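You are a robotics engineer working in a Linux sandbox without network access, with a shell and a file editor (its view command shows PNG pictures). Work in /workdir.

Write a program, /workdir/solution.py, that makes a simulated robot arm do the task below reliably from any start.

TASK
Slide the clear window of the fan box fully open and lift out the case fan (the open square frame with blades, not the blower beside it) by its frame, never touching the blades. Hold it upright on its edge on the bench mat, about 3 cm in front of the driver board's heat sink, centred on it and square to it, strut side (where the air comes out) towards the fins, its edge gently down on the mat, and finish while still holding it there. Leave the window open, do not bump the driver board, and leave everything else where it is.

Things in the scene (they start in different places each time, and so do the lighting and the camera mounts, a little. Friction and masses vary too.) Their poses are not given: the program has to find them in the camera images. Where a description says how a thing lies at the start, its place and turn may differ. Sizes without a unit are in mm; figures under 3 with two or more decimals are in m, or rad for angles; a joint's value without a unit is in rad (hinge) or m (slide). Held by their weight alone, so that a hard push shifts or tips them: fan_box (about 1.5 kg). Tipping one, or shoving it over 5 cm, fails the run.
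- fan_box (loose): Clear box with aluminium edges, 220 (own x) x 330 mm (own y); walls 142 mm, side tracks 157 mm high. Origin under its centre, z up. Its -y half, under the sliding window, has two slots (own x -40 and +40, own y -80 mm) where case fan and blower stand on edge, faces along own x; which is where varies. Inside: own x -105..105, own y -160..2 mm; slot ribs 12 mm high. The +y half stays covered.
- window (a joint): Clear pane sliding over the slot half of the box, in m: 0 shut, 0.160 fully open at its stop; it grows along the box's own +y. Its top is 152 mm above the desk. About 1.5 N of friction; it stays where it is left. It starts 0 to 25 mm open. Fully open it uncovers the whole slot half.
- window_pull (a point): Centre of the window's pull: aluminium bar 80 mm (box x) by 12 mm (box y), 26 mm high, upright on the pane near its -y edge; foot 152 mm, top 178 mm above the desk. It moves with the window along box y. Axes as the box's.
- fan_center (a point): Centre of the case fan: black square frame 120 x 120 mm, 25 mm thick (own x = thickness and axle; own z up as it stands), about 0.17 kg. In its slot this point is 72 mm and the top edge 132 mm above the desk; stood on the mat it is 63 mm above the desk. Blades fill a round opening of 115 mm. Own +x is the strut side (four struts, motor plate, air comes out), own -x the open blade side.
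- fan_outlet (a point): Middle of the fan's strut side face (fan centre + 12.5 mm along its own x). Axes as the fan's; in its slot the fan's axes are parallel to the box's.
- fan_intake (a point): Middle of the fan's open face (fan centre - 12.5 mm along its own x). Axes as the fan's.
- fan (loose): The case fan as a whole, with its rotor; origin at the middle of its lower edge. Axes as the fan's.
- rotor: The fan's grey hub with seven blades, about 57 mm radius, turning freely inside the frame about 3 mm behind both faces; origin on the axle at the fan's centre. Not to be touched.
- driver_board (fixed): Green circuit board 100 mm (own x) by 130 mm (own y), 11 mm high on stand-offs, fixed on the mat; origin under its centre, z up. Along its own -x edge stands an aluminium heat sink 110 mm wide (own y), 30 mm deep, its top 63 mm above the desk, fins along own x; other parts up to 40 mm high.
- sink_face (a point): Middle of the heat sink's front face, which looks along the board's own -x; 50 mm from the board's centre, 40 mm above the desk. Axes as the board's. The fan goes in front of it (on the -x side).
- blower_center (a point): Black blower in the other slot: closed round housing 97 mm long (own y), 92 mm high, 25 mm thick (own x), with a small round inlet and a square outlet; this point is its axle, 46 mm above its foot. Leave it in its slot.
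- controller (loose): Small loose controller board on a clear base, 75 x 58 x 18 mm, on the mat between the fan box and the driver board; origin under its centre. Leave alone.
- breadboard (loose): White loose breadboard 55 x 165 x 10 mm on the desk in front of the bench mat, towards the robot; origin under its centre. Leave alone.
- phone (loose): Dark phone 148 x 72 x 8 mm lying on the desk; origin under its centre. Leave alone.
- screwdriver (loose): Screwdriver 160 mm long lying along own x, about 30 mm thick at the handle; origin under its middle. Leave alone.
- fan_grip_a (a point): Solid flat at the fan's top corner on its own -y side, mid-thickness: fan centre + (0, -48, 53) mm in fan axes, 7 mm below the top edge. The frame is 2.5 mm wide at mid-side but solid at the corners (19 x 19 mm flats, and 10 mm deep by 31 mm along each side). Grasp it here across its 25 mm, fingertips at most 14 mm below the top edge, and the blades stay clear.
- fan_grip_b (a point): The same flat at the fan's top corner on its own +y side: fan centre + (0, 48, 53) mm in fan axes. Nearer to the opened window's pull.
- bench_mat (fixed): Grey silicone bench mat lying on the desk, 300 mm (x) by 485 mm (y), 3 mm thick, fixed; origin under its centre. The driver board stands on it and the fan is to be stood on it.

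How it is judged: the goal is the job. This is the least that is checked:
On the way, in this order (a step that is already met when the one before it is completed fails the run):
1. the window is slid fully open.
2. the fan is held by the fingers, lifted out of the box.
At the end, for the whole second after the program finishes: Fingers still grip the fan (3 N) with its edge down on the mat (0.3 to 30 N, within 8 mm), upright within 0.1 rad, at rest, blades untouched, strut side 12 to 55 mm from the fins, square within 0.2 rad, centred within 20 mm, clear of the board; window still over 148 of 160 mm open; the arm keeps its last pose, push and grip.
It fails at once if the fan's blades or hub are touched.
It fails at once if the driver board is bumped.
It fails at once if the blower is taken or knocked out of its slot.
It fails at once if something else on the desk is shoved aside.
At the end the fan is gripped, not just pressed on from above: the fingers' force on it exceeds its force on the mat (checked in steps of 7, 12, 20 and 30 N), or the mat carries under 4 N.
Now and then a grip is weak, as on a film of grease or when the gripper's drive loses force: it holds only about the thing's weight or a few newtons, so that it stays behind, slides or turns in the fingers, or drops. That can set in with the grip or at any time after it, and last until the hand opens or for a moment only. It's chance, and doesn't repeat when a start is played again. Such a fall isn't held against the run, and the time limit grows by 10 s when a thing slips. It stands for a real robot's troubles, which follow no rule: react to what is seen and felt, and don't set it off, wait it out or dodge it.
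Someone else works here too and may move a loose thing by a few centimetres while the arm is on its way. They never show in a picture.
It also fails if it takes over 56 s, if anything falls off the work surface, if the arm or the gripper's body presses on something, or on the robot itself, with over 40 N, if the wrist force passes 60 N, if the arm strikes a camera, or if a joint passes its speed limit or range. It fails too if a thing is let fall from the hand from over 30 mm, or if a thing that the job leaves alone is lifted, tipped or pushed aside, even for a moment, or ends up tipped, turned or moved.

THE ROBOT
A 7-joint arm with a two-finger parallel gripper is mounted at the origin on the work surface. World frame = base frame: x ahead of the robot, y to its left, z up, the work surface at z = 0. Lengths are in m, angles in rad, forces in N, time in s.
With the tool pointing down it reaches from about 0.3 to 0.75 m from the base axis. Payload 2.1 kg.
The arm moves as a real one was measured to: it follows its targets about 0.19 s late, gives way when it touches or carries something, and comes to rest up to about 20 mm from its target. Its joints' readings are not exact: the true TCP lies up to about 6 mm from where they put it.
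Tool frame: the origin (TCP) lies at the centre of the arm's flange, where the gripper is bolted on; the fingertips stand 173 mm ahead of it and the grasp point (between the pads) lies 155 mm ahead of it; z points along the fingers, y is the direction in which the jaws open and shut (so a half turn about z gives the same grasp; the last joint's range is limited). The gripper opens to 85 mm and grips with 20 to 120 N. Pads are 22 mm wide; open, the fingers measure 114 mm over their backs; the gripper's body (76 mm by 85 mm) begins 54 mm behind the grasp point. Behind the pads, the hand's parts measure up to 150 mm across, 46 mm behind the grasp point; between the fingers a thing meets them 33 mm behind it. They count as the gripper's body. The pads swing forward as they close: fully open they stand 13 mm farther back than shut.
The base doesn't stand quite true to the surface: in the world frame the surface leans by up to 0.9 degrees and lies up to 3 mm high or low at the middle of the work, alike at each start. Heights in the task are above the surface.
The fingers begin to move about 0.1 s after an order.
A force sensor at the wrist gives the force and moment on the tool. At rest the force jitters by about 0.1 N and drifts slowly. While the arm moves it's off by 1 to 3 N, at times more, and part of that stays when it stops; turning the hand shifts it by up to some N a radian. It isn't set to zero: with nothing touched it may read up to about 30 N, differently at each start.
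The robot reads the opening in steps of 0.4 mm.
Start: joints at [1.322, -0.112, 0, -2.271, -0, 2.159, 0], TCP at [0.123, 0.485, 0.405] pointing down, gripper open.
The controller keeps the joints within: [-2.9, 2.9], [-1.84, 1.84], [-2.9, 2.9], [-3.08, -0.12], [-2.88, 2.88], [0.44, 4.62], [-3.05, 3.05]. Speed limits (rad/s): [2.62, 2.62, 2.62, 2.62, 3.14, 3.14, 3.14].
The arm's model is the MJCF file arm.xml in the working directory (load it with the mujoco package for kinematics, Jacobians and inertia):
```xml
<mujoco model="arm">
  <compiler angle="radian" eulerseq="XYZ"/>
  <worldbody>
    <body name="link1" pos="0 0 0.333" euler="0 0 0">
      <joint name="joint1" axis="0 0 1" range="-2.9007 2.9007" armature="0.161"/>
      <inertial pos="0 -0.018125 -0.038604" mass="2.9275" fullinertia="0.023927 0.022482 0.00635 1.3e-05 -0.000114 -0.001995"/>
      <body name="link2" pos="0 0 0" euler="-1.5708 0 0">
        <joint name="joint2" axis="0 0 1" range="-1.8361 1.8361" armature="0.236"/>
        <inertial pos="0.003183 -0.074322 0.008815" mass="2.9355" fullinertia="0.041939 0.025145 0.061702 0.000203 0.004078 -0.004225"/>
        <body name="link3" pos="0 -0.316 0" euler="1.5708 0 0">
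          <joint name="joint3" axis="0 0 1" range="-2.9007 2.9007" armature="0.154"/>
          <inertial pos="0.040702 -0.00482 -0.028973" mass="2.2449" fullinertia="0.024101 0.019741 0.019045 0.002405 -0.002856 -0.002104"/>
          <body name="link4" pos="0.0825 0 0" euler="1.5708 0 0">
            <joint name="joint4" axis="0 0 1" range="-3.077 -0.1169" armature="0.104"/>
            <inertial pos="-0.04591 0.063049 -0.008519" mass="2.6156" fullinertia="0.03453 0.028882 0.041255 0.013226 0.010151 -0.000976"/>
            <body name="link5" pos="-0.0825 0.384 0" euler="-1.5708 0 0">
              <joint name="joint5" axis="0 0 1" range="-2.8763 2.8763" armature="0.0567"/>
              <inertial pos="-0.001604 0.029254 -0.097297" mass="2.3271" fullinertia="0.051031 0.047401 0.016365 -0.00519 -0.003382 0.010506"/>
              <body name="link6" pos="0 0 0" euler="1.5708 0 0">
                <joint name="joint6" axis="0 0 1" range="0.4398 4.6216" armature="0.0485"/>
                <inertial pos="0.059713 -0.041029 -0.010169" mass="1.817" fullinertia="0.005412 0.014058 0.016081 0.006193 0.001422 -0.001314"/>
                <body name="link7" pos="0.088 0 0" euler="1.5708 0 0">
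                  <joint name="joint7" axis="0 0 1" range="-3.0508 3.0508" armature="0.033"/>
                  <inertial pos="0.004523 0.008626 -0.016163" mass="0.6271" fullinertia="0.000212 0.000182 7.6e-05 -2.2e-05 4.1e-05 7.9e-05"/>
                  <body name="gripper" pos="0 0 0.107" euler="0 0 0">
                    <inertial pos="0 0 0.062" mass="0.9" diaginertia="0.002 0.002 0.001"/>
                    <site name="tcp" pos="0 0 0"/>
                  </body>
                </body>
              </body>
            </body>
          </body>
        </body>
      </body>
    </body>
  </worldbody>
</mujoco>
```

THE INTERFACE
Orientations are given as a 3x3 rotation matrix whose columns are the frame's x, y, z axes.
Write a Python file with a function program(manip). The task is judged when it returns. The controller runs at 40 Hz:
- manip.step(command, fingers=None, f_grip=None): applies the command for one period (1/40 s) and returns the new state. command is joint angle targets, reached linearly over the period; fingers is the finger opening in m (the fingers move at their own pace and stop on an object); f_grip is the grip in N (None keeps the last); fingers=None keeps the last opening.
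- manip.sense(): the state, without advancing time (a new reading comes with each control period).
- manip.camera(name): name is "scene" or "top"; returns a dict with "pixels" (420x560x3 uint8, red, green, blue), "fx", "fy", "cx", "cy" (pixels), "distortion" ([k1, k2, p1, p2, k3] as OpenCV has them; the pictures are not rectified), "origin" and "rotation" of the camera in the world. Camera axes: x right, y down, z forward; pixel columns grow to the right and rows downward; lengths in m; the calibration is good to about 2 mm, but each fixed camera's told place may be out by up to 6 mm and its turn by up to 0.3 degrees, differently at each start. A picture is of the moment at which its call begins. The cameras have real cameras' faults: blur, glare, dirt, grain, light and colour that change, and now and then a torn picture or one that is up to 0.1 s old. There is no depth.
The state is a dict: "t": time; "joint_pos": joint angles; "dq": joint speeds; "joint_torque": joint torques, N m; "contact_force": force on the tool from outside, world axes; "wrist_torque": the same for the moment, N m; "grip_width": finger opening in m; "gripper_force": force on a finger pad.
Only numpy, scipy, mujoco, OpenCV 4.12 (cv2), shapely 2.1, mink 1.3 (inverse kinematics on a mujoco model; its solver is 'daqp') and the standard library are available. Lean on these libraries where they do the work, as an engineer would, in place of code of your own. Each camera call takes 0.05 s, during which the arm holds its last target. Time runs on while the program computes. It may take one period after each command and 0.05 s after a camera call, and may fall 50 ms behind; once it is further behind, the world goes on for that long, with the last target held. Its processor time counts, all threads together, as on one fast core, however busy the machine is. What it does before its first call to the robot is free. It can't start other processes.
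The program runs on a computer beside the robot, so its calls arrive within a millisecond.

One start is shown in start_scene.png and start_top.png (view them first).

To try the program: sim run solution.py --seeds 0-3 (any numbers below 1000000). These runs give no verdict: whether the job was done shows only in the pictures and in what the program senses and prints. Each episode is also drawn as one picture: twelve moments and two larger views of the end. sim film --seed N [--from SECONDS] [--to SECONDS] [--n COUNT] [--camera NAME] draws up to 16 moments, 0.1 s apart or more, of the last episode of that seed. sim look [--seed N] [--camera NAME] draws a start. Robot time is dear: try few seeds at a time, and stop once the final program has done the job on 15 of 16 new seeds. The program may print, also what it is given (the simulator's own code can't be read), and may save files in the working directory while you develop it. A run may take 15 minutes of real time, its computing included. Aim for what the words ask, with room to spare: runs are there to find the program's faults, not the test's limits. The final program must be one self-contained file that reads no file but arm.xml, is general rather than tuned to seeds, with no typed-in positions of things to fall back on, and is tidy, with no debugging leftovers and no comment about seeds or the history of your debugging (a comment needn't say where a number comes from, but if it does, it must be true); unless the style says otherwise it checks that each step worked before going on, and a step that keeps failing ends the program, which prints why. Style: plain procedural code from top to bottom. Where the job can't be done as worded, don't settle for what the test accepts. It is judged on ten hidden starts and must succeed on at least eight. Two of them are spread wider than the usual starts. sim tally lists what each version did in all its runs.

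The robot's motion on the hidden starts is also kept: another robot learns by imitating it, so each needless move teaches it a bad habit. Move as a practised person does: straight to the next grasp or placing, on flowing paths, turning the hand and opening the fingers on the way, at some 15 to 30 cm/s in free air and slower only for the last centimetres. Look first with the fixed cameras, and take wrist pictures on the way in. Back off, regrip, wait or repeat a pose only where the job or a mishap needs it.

View /workdir/start_scene.png

View /workdir/start_top.png

```bash
cd /workdir; ls -la; sim --help; sim run --help; sim look --help; sim film --help; nproc; python -V; pip list 2>/dev/null
```

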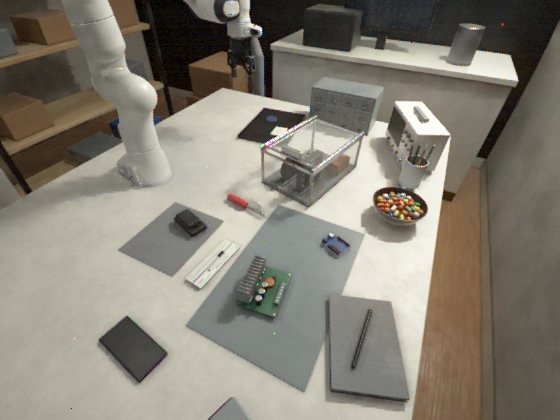

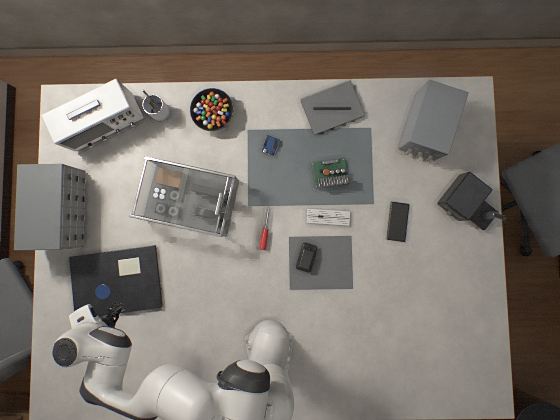

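```text
total 668
drwxr-xr-x  3 agent agent   4096 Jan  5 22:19 .
drwxr-xr-x 23 root  root    4096 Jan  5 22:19 ..
-rw-r--r--  1 agent agent   2513 Jan  1  1970 arm.xml
drwxr-xr-x  2 agent agent   4096 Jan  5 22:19 pics
-rw-r--r--  1 agent agent 319222 Jan  1  1970 start_scene.png
-rw-r--r--  1 agent agent 347000 Jan  1  1970 start_top.png
usage: sim [-h] {run,look,film,tally} ...

positional arguments:
  {run,look,film,tally}

options:
  -h, --help            show this help message and exit
usage: sim run [-h] [--seeds SEEDS] [--film] program

positional arguments:
  program

options:
  -h, --help     show this help message and exit
  --seeds SEEDS
  --film
usage: sim look [-h] [--seed SEED] [--camera CAMERA]

options:
  -h, --help       show this help message and exit
  --seed SEED
  --camera CAMERA
usage: sim film [-h] [--seed SEED] [--from START] [--to STOP] [--n N]
                [--camera CAMERA]

options:
  -h, --help       show this help message and exit
  --seed SEED
  --from START
  --to STOP
  --n N
  --camera CAMERA
4
Python 3.13.15
```

```bash
cd /workdir; mkdir -p data; cat > cap.py <<'E'
import pickle, os, numpy as np
def program(manip):
    s=manip.sense()
    d={'state':s,'top':[],'scene':[]}
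    for i in range(5):
        for n in ('top','scene'):
            d[n].append(manip.camera(n))
    key='%.6f'%d['top'][0]['origin'][0]
    pickle.dump(d,open('data/cap_%s.pkl'%key,'wb'))
    print('KEY',key)
    print(s)
    for n in ('top','scene'):
        print({k:v for k,v in d[n][0].items() if k!='pixels'})
E
time sim run cap.py --seeds 0-3; ls data pics; sim tally
```

```text
seed 0: ran (1.8 s)
  peaks (forces smoothed over 0.04 s; joint_speed as a share of its limit): {'wrist_N': 0.05, 'joint_speed': 0.0}
  printed:
    KEY 0.443328
    {'t': 0.0, 'joint_pos': array([ 1.32199848e+00, -1.06914202e-01,  1.36531317e-05, -2.27008458e+00,
           -1.51976493e-07,  2.15930152e+00,  2.80823079e-06]), 'dq': array([-8.46889552e-04, -3.14728648e-04, -7.00118043e-04,  3.33523740e-04,
            3.43224999e-04,  1.32537617e-03,  3.92654862e-05]), 'joint_torque': array([ -0.39654882, -27.25856758,  -0.50504092,  23.21152657,
             0.65963698,   2.50208418,  -0.03388952]), 'contact_force': array([  6.35802498,  12.4522469 , -20.87232016]), 'wrist_torque': array([ 0.3204812 , -0.40228915, -0.14406435]), 'gripper_force': 0.0, 'grip_width': 0.085536}
    {'fx': 428.39124999999996, 'fy': 428.39124999999996, 'cx': 276.79625000000004, 'cy': 189.97875, 'distortion': array([0., 0., 0., 0., 0.]), 'origin': array([ 0.4433284 , -0.06086852,  1.63584962]), 'rotation': array([[-0.0073305 , -0.99711324,  0.0755742 ],
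           [-0.99997222,  0.0072074 , -0.00190144],
           [ 0.00135125, -0.07558603, -0.99713837]])}
    {'fx': 295.60125, 'fy': 294.805, 'cx': 276.90125, 'cy': 203.38375, 'distortion': array([ 0.057, -0.05 ,  0.   ,  0.   ,  0.   ]), 'origin': array([ 0.8481079 , -0.60681053,  0.67756264]), 'rotation': array([[ 0.88421439,  0.30358576, -0.35496564],
           [ 0.46691759, -0.59462351,  0.65453101],
           [-0.01236462, -0.74448544, -0.66752419]])}
seed 1: ran (1.8 s)
  peaks (forces smoothed over 0.04 s; joint_speed as a share of its limit): {'wrist_N': 0.05, 'joint_speed': 0.0}
  printed:
    KEY 0.426128
    {'t': 0.0, 'joint_pos': array([ 1.32200023e+00, -1.06912591e-01,  1.12019799e-05, -2.27008632e+00,
            3.44528441e-07,  2.15930617e+00, -6.65825688e-07]), 'dq': array([-7.25886753e-04, -7.42486310e-06,  8.78598482e-04,  1.04937036e-03,
            4.47094617e-04,  6.97277176e-04,  2.76332025e-04]), 'joint_torque': array([ -0.39355107, -27.23626152,  -0.49431758,  23.23807945,
             0.67950694,   2.51065128,  -0.03423878]), 'contact_force': array([  1.9184755 , -11.70558989,  -5.37774465]), 'wrist_torque': array([-0.13551835,  0.029693  , -0.12730602]), 'gripper_force': 0.0, 'grip_width': 0.085536}
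    {'fx': 428.39124999999996, 'fy': 428.39124999999996, 'cx': 276.79625000000004, 'cy': 189.97875, 'distortion': array([0., 0., 0., 0., 0.]), 'origin': array([ 0.42612755, -0.05029267,  1.65715737]), 'rotation': array([[-0.02016232, -0.99638232,  0.08255753],
           [-0.9997911 ,  0.02037027,  0.0016773 ],
           [-0.00335296, -0.08250647, -0.99658489]])}
    {'fx': 295.60125, 'fy': 294.805, 'cx': 276.90125, 'cy': 203.38375, 'distortion': array([ 0.057, -0.05 ,  0.   ,  0.   ,  0.   ]), 'origin': array([ 0.85034826, -0.62823027,  0.63915514]), 'rotation': array([[ 0.88962105,  0.28264261, -0.35873047],
           [ 0.45666582, -0.56006189,  0.69122139],
           [-0.00554265, -0.77874504, -0.62731607]])}
seed 2: ran (1.8 s)
  peaks (forces smoothed over 0.04 s; joint_speed as a share of its limit): {'wrist_N': 0.05, 'joint_speed': 0.0}
  printed:
    KEY 0.437632
    {'t': 0.0, 'joint_pos': array([ 1.32200260e+00, -1.06912531e-01,  1.23324074e-05, -2.27008474e+00,
           -1.56771565e-06,  2.15930758e+00,  5.05520230e-07]), 'dq': array([ 4.96407055e-04,  3.22726972e-04,  4.81070583e-04, -2.69730292e-04,
            3.44945707e-04,  2.75062085e-04,  2.05469699e-05]), 'joint_torque': array([ -0.39695123, -27.25673595,  -0.52765576,  23.21128327,
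             0.66574796,   2.50359806,  -0.05801707]), 'contact_force': array([ -0.47329783,  -4.59662909, -17.86801691]), 'wrist_torque': array([ 0.13441783,  0.25833191, -0.07115813]), 'gripper_force': 0.0, 'grip_width': 0.085536}
    {'fx': 428.39124999999996, 'fy': 428.39124999999996, 'cx': 276.79625000000004, 'cy': 189.97875, 'distortion': array([0., 0., 0., 0., 0.]), 'origin': array([ 0.43763223, -0.03333655,  1.66229894]), 'rotation': array([[ 0.01487218, -0.99666061,  0.08028973],
           [-0.9996937 , -0.01640991, -0.01852646],
           [ 0.01978214, -0.0799896 , -0.99659938]])}
    {'fx': 295.60125, 'fy': 294.805, 'cx': 276.90125, 'cy': 203.38375, 'distortion': array([ 0.057, -0.05 ,  0.   ,  0.   ,  0.   ]), 'origin': array([ 0.86720922, -0.60065585,  0.66305427]), 'rotation': array([[ 0.88083626,  0.29560758, -0.36978864],
           [ 0.47237596, -0.60065856,  0.64503507],
           [-0.03143946, -0.74284954, -0.66871976]])}
seed 3: ran (1.8 s)
  peaks (forces smoothed over 0.04 s; joint_speed as a share of its limit): {'wrist_N': 0.05, 'joint_speed': 0.0}
  printed:
    KEY 0.450674
    {'t': 0.0, 'joint_pos': array([ 1.32200089e+00, -1.06912847e-01,  1.05769110e-05, -2.27008494e+00,
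            2.71009316e-06,  2.15930525e+00,  1.05974658e-06]), 'dq': array([ 6.44774159e-05,  4.86038672e-04, -1.78115611e-04, -7.70684599e-05,
           -5.59487504e-05, -4.34301267e-04, -8.73619111e-05]), 'joint_torque': array([ -0.37430475, -27.24721049,  -0.51601001,  23.19091219,
             0.66516805,   2.51654507,  -0.02958341]), 'contact_force': array([ 5.82721272, -0.12126961,  0.35308685]), 'wrist_torque': array([-0.00104552, -0.07920186, -0.04709479]), 'gripper_force': 0.0, 'grip_width': 0.085536}
    {'fx': 428.39124999999996, 'fy': 428.39124999999996, 'cx': 276.79625000000004, 'cy': 189.97875, 'distortion': array([0., 0., 0., 0., 0.]), 'origin': array([ 0.45067373, -0.05013468,  1.66302409]), 'rotation': array([[ 0.02330539, -0.99812249,  0.05664241],
           [-0.99971424, -0.02296612,  0.00663321],
           [-0.0053199 , -0.05678081, -0.99837249]])}
    {'fx': 295.60125, 'fy': 294.805, 'cx': 276.90125, 'cy': 203.38375, 'distortion': array([ 0.057, -0.05 ,  0.   ,  0.   ,  0.   ]), 'origin': array([ 0.86645151, -0.61609638,  0.66434261]), 'rotation': array([[ 0.87956732,  0.3046716 , -0.36542652],
           [ 0.47548407, -0.58973519,  0.65278427],
           [-0.01662006, -0.7479222 , -0.66357829]])}
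4 run
data:
cap_0.426128.pkl
cap_0.437632.pkl
cap_0.443328.pkl
cap_0.450674.pkl

pics:
version 1, cap.py: 4 runs, on seeds 0-3; peak wrist force 0 N, highest fall 0 mm, largest shift of a thing to be left alone 0 mm
The program as it stands hasn't run.

real	0m10.374s
user	0m0.037s
sys	0m0.004s
```

```bash
cd /workdir; cd data; mv cap_0.443328.pkl s0.pkl; mv cap_0.426128.pkl s1.pkl; mv cap_0.437632.pkl s2.pkl; mv cap_0.450674.pkl s3.pkl; cd ..
cat > v.py <<'E'
import pickle,numpy as np,cv2
def load(s): return pickle.load(open(f'data/s{s}.pkl','rb'))
def avg(d,n): return np.median([c['pixels'] for c in d[n]],0).astype(np.uint8)
def proj(c,P):
    P=np.asarray(P,float).reshape(-1,3); q=(P-c['origin'])@c['rotation']; x=q[:,:2]/q[:,2:]
    r2=(x**2).sum(1,keepdims=True); k=c['distortion']; x=x*(1+k[0]*r2+k[1]*r2**2)
    return x*[c['fx'],c['fy']]+[c['cx'],c['cy']]
def save(n,im): cv2.imwrite(n,im[...,::-1])
if __name__=='__main__':
    rows=[]
    for s in range(4):
        d=load(s)
        a=avg(d,'top')[130:270,110:270]; b=avg(d,'scene')[90:230,230:390]
        rows.append(np.hstack([cv2.resize(x,None,fx=5,fy=5,interpolation=cv2.INTER_CUBIC) for x in (a,b)]))
    save('a.png',np.vstack(rows[:2]));save('b.png',np.vstack(rows[2:]))
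E
python v.py
```

View /workdir/a.png

View /workdir/b.png

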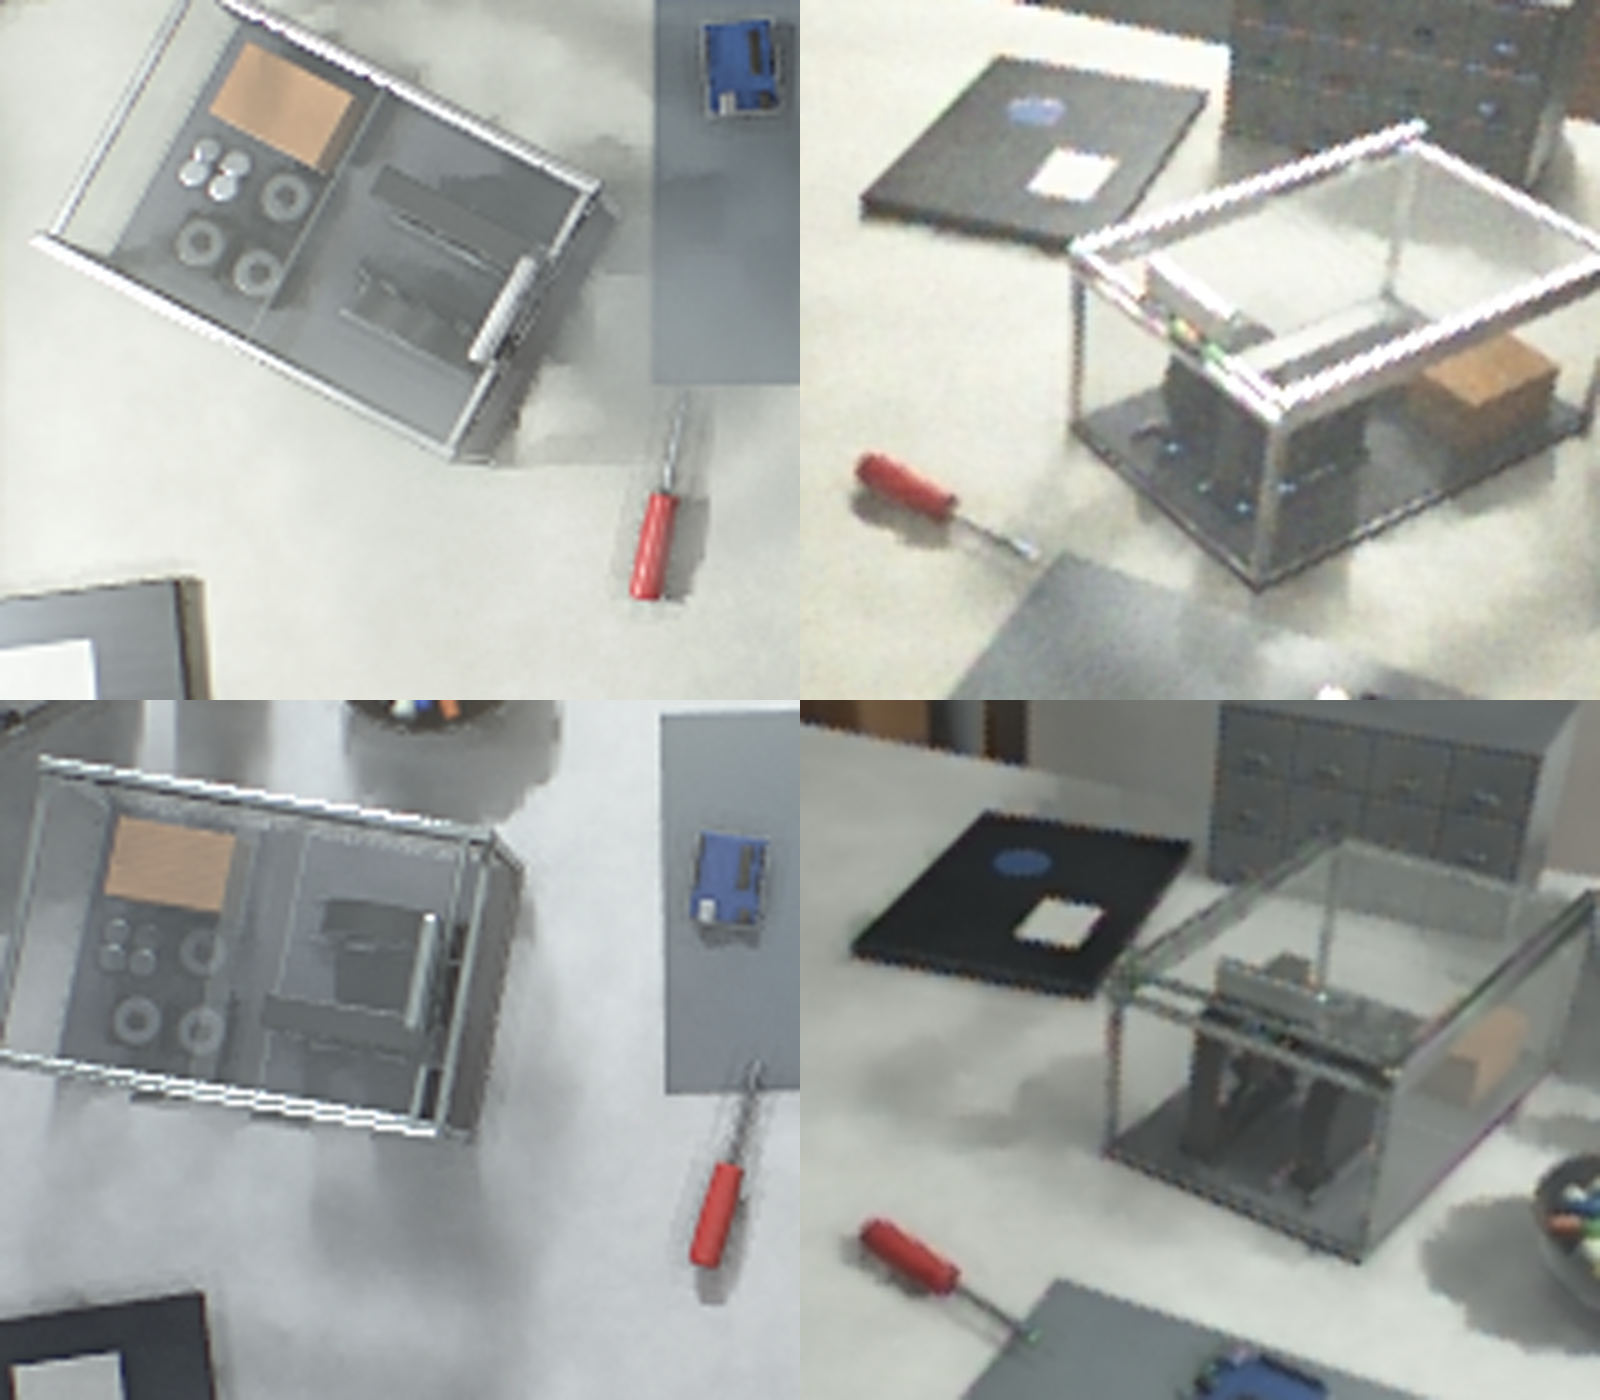

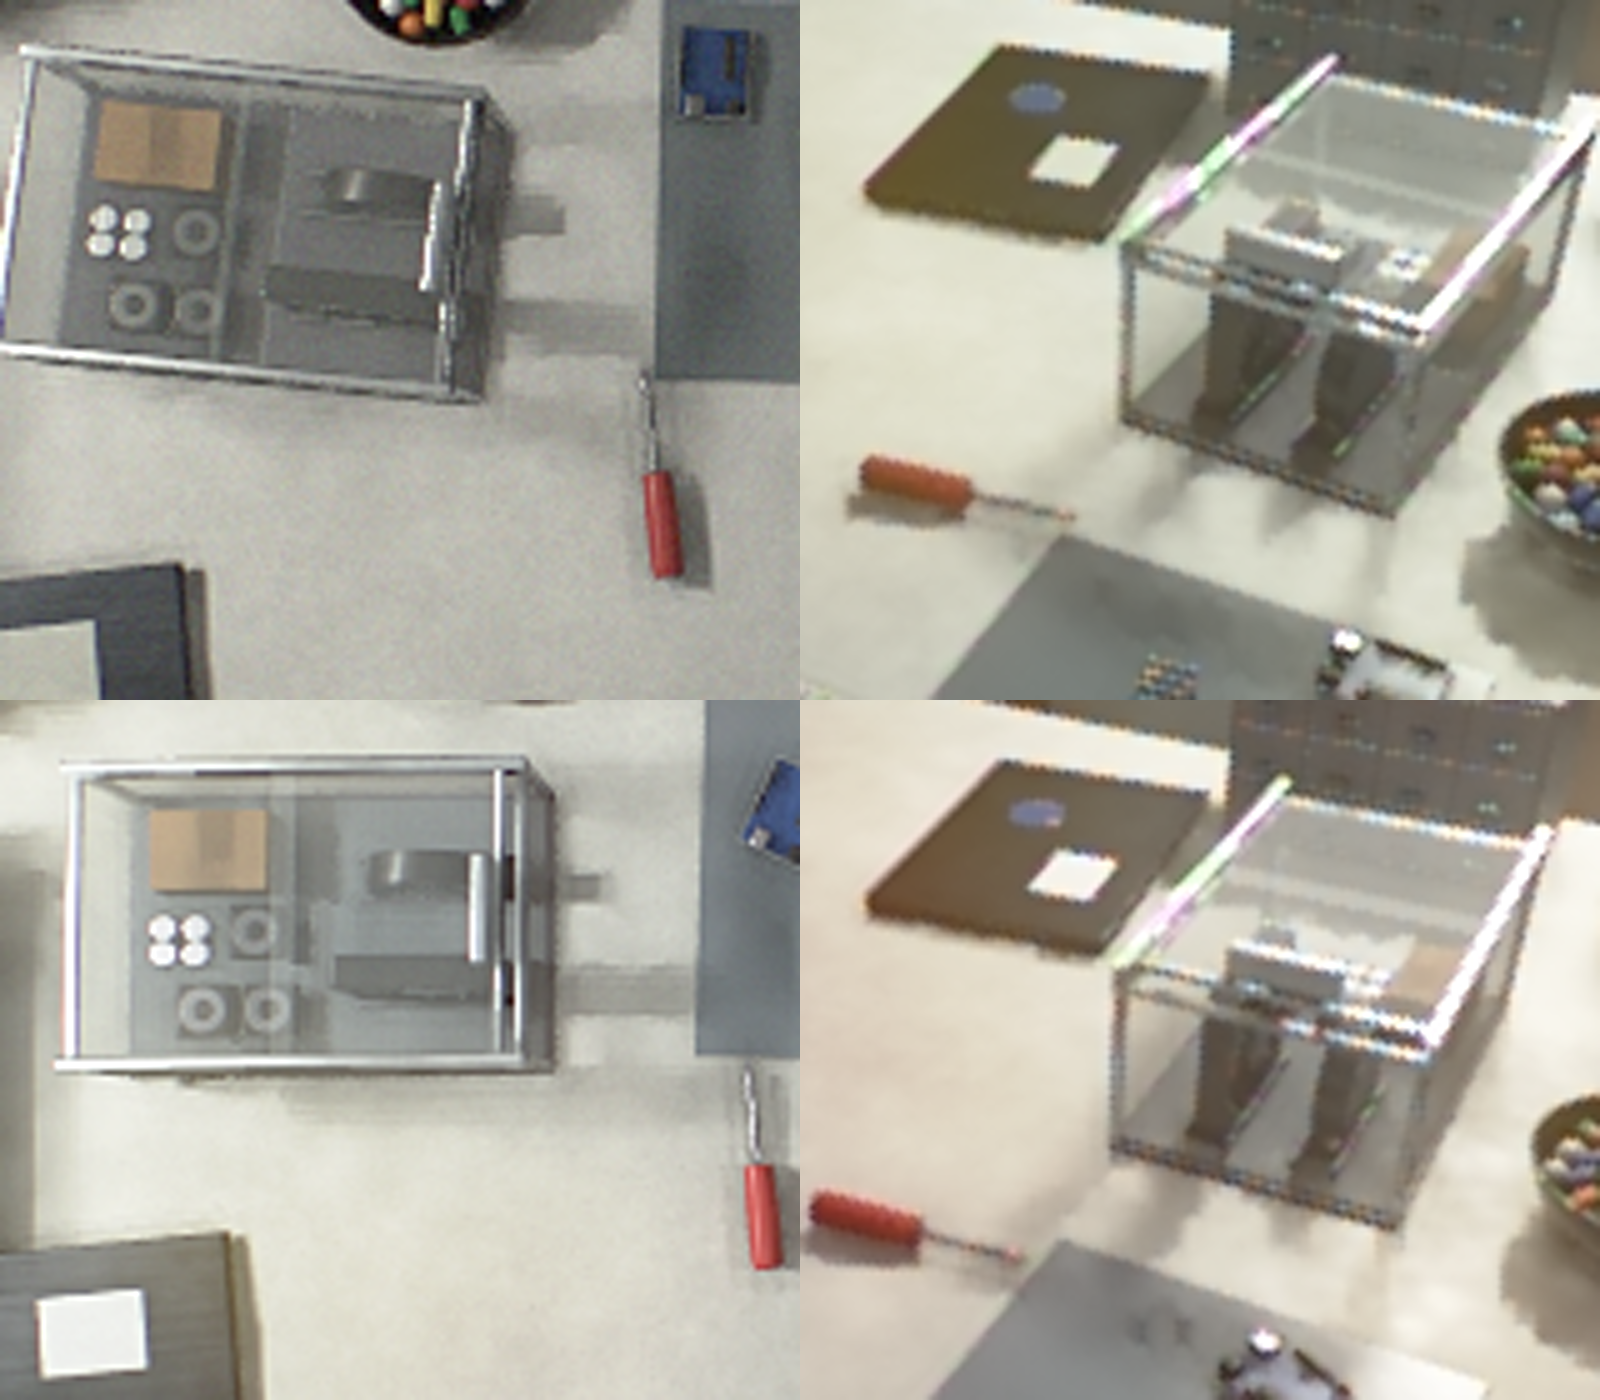

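```bash
cd /workdir; cat > cap.py <<'E'
import pickle
def program(manip):
    d={'state':manip.sense(),'top':[],'scene':[]}
    for i in range(4):
        for n in ('top','scene'):
            d[n].append(manip.camera(n))
    key='%.6f'%d['top'][0]['origin'][0]
    pickle.dump(d,open('data/cap_%s.pkl'%key,'wb'))
    print('KEY',key)
E
cat > capn.sh <<'E'
sim run cap.py --seeds $1 | awk '/^seed/{s=$2; sub(":","",s)} /KEY/{print "mv data/cap_"$2".pkl data/s"s".pkl"}' | sh
E
sh capn.sh 4-23; ls data; cat > m.py <<'E'
from v import *
ims=[avg(load(s),'top')[80:300,80:400] for s in range(24)]
save('a.png',cv2.resize(np.vstack([np.hstack(ims[i*4:i*4+4]) for i in range(6)]),None,fx=1.4,fy=1.4,interpolation=cv2.INTER_CUBIC))
rows=[]
for s in range(6):
    d=load(s)
    a=avg(d,'top')[135:215,290:370]; b=avg(d,'scene')[230:350,210:330]
    rows.append(np.hstack([cv2.resize(x,(480,480),interpolation=cv2.INTER_CUBIC) for x in (a,b)]))
save('b.png',np.hstack([np.vstack(rows[:3]),np.vstack(rows[3:])]))
E
python m.py; sim look --seed 0; sim look --seed 0 --camera xx; ls pics
```

View /workdir/a.png

View /workdir/b.png

```text
s0.pkl
s1.pkl
s10.pkl
s11.pkl
s12.pkl
s13.pkl
s14.pkl
s15.pkl
s16.pkl
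s17.pkl
s18.pkl
s19.pkl
s2.pkl
s20.pkl
s21.pkl
s22.pkl
s23.pkl
s3.pkl
s4.pkl
s5.pkl
s6.pkl
s7.pkl
s8.pkl
s9.pkl
picture: /workdir/pics/look_1.png
look_1.png
refused: cameras: scene, top
```

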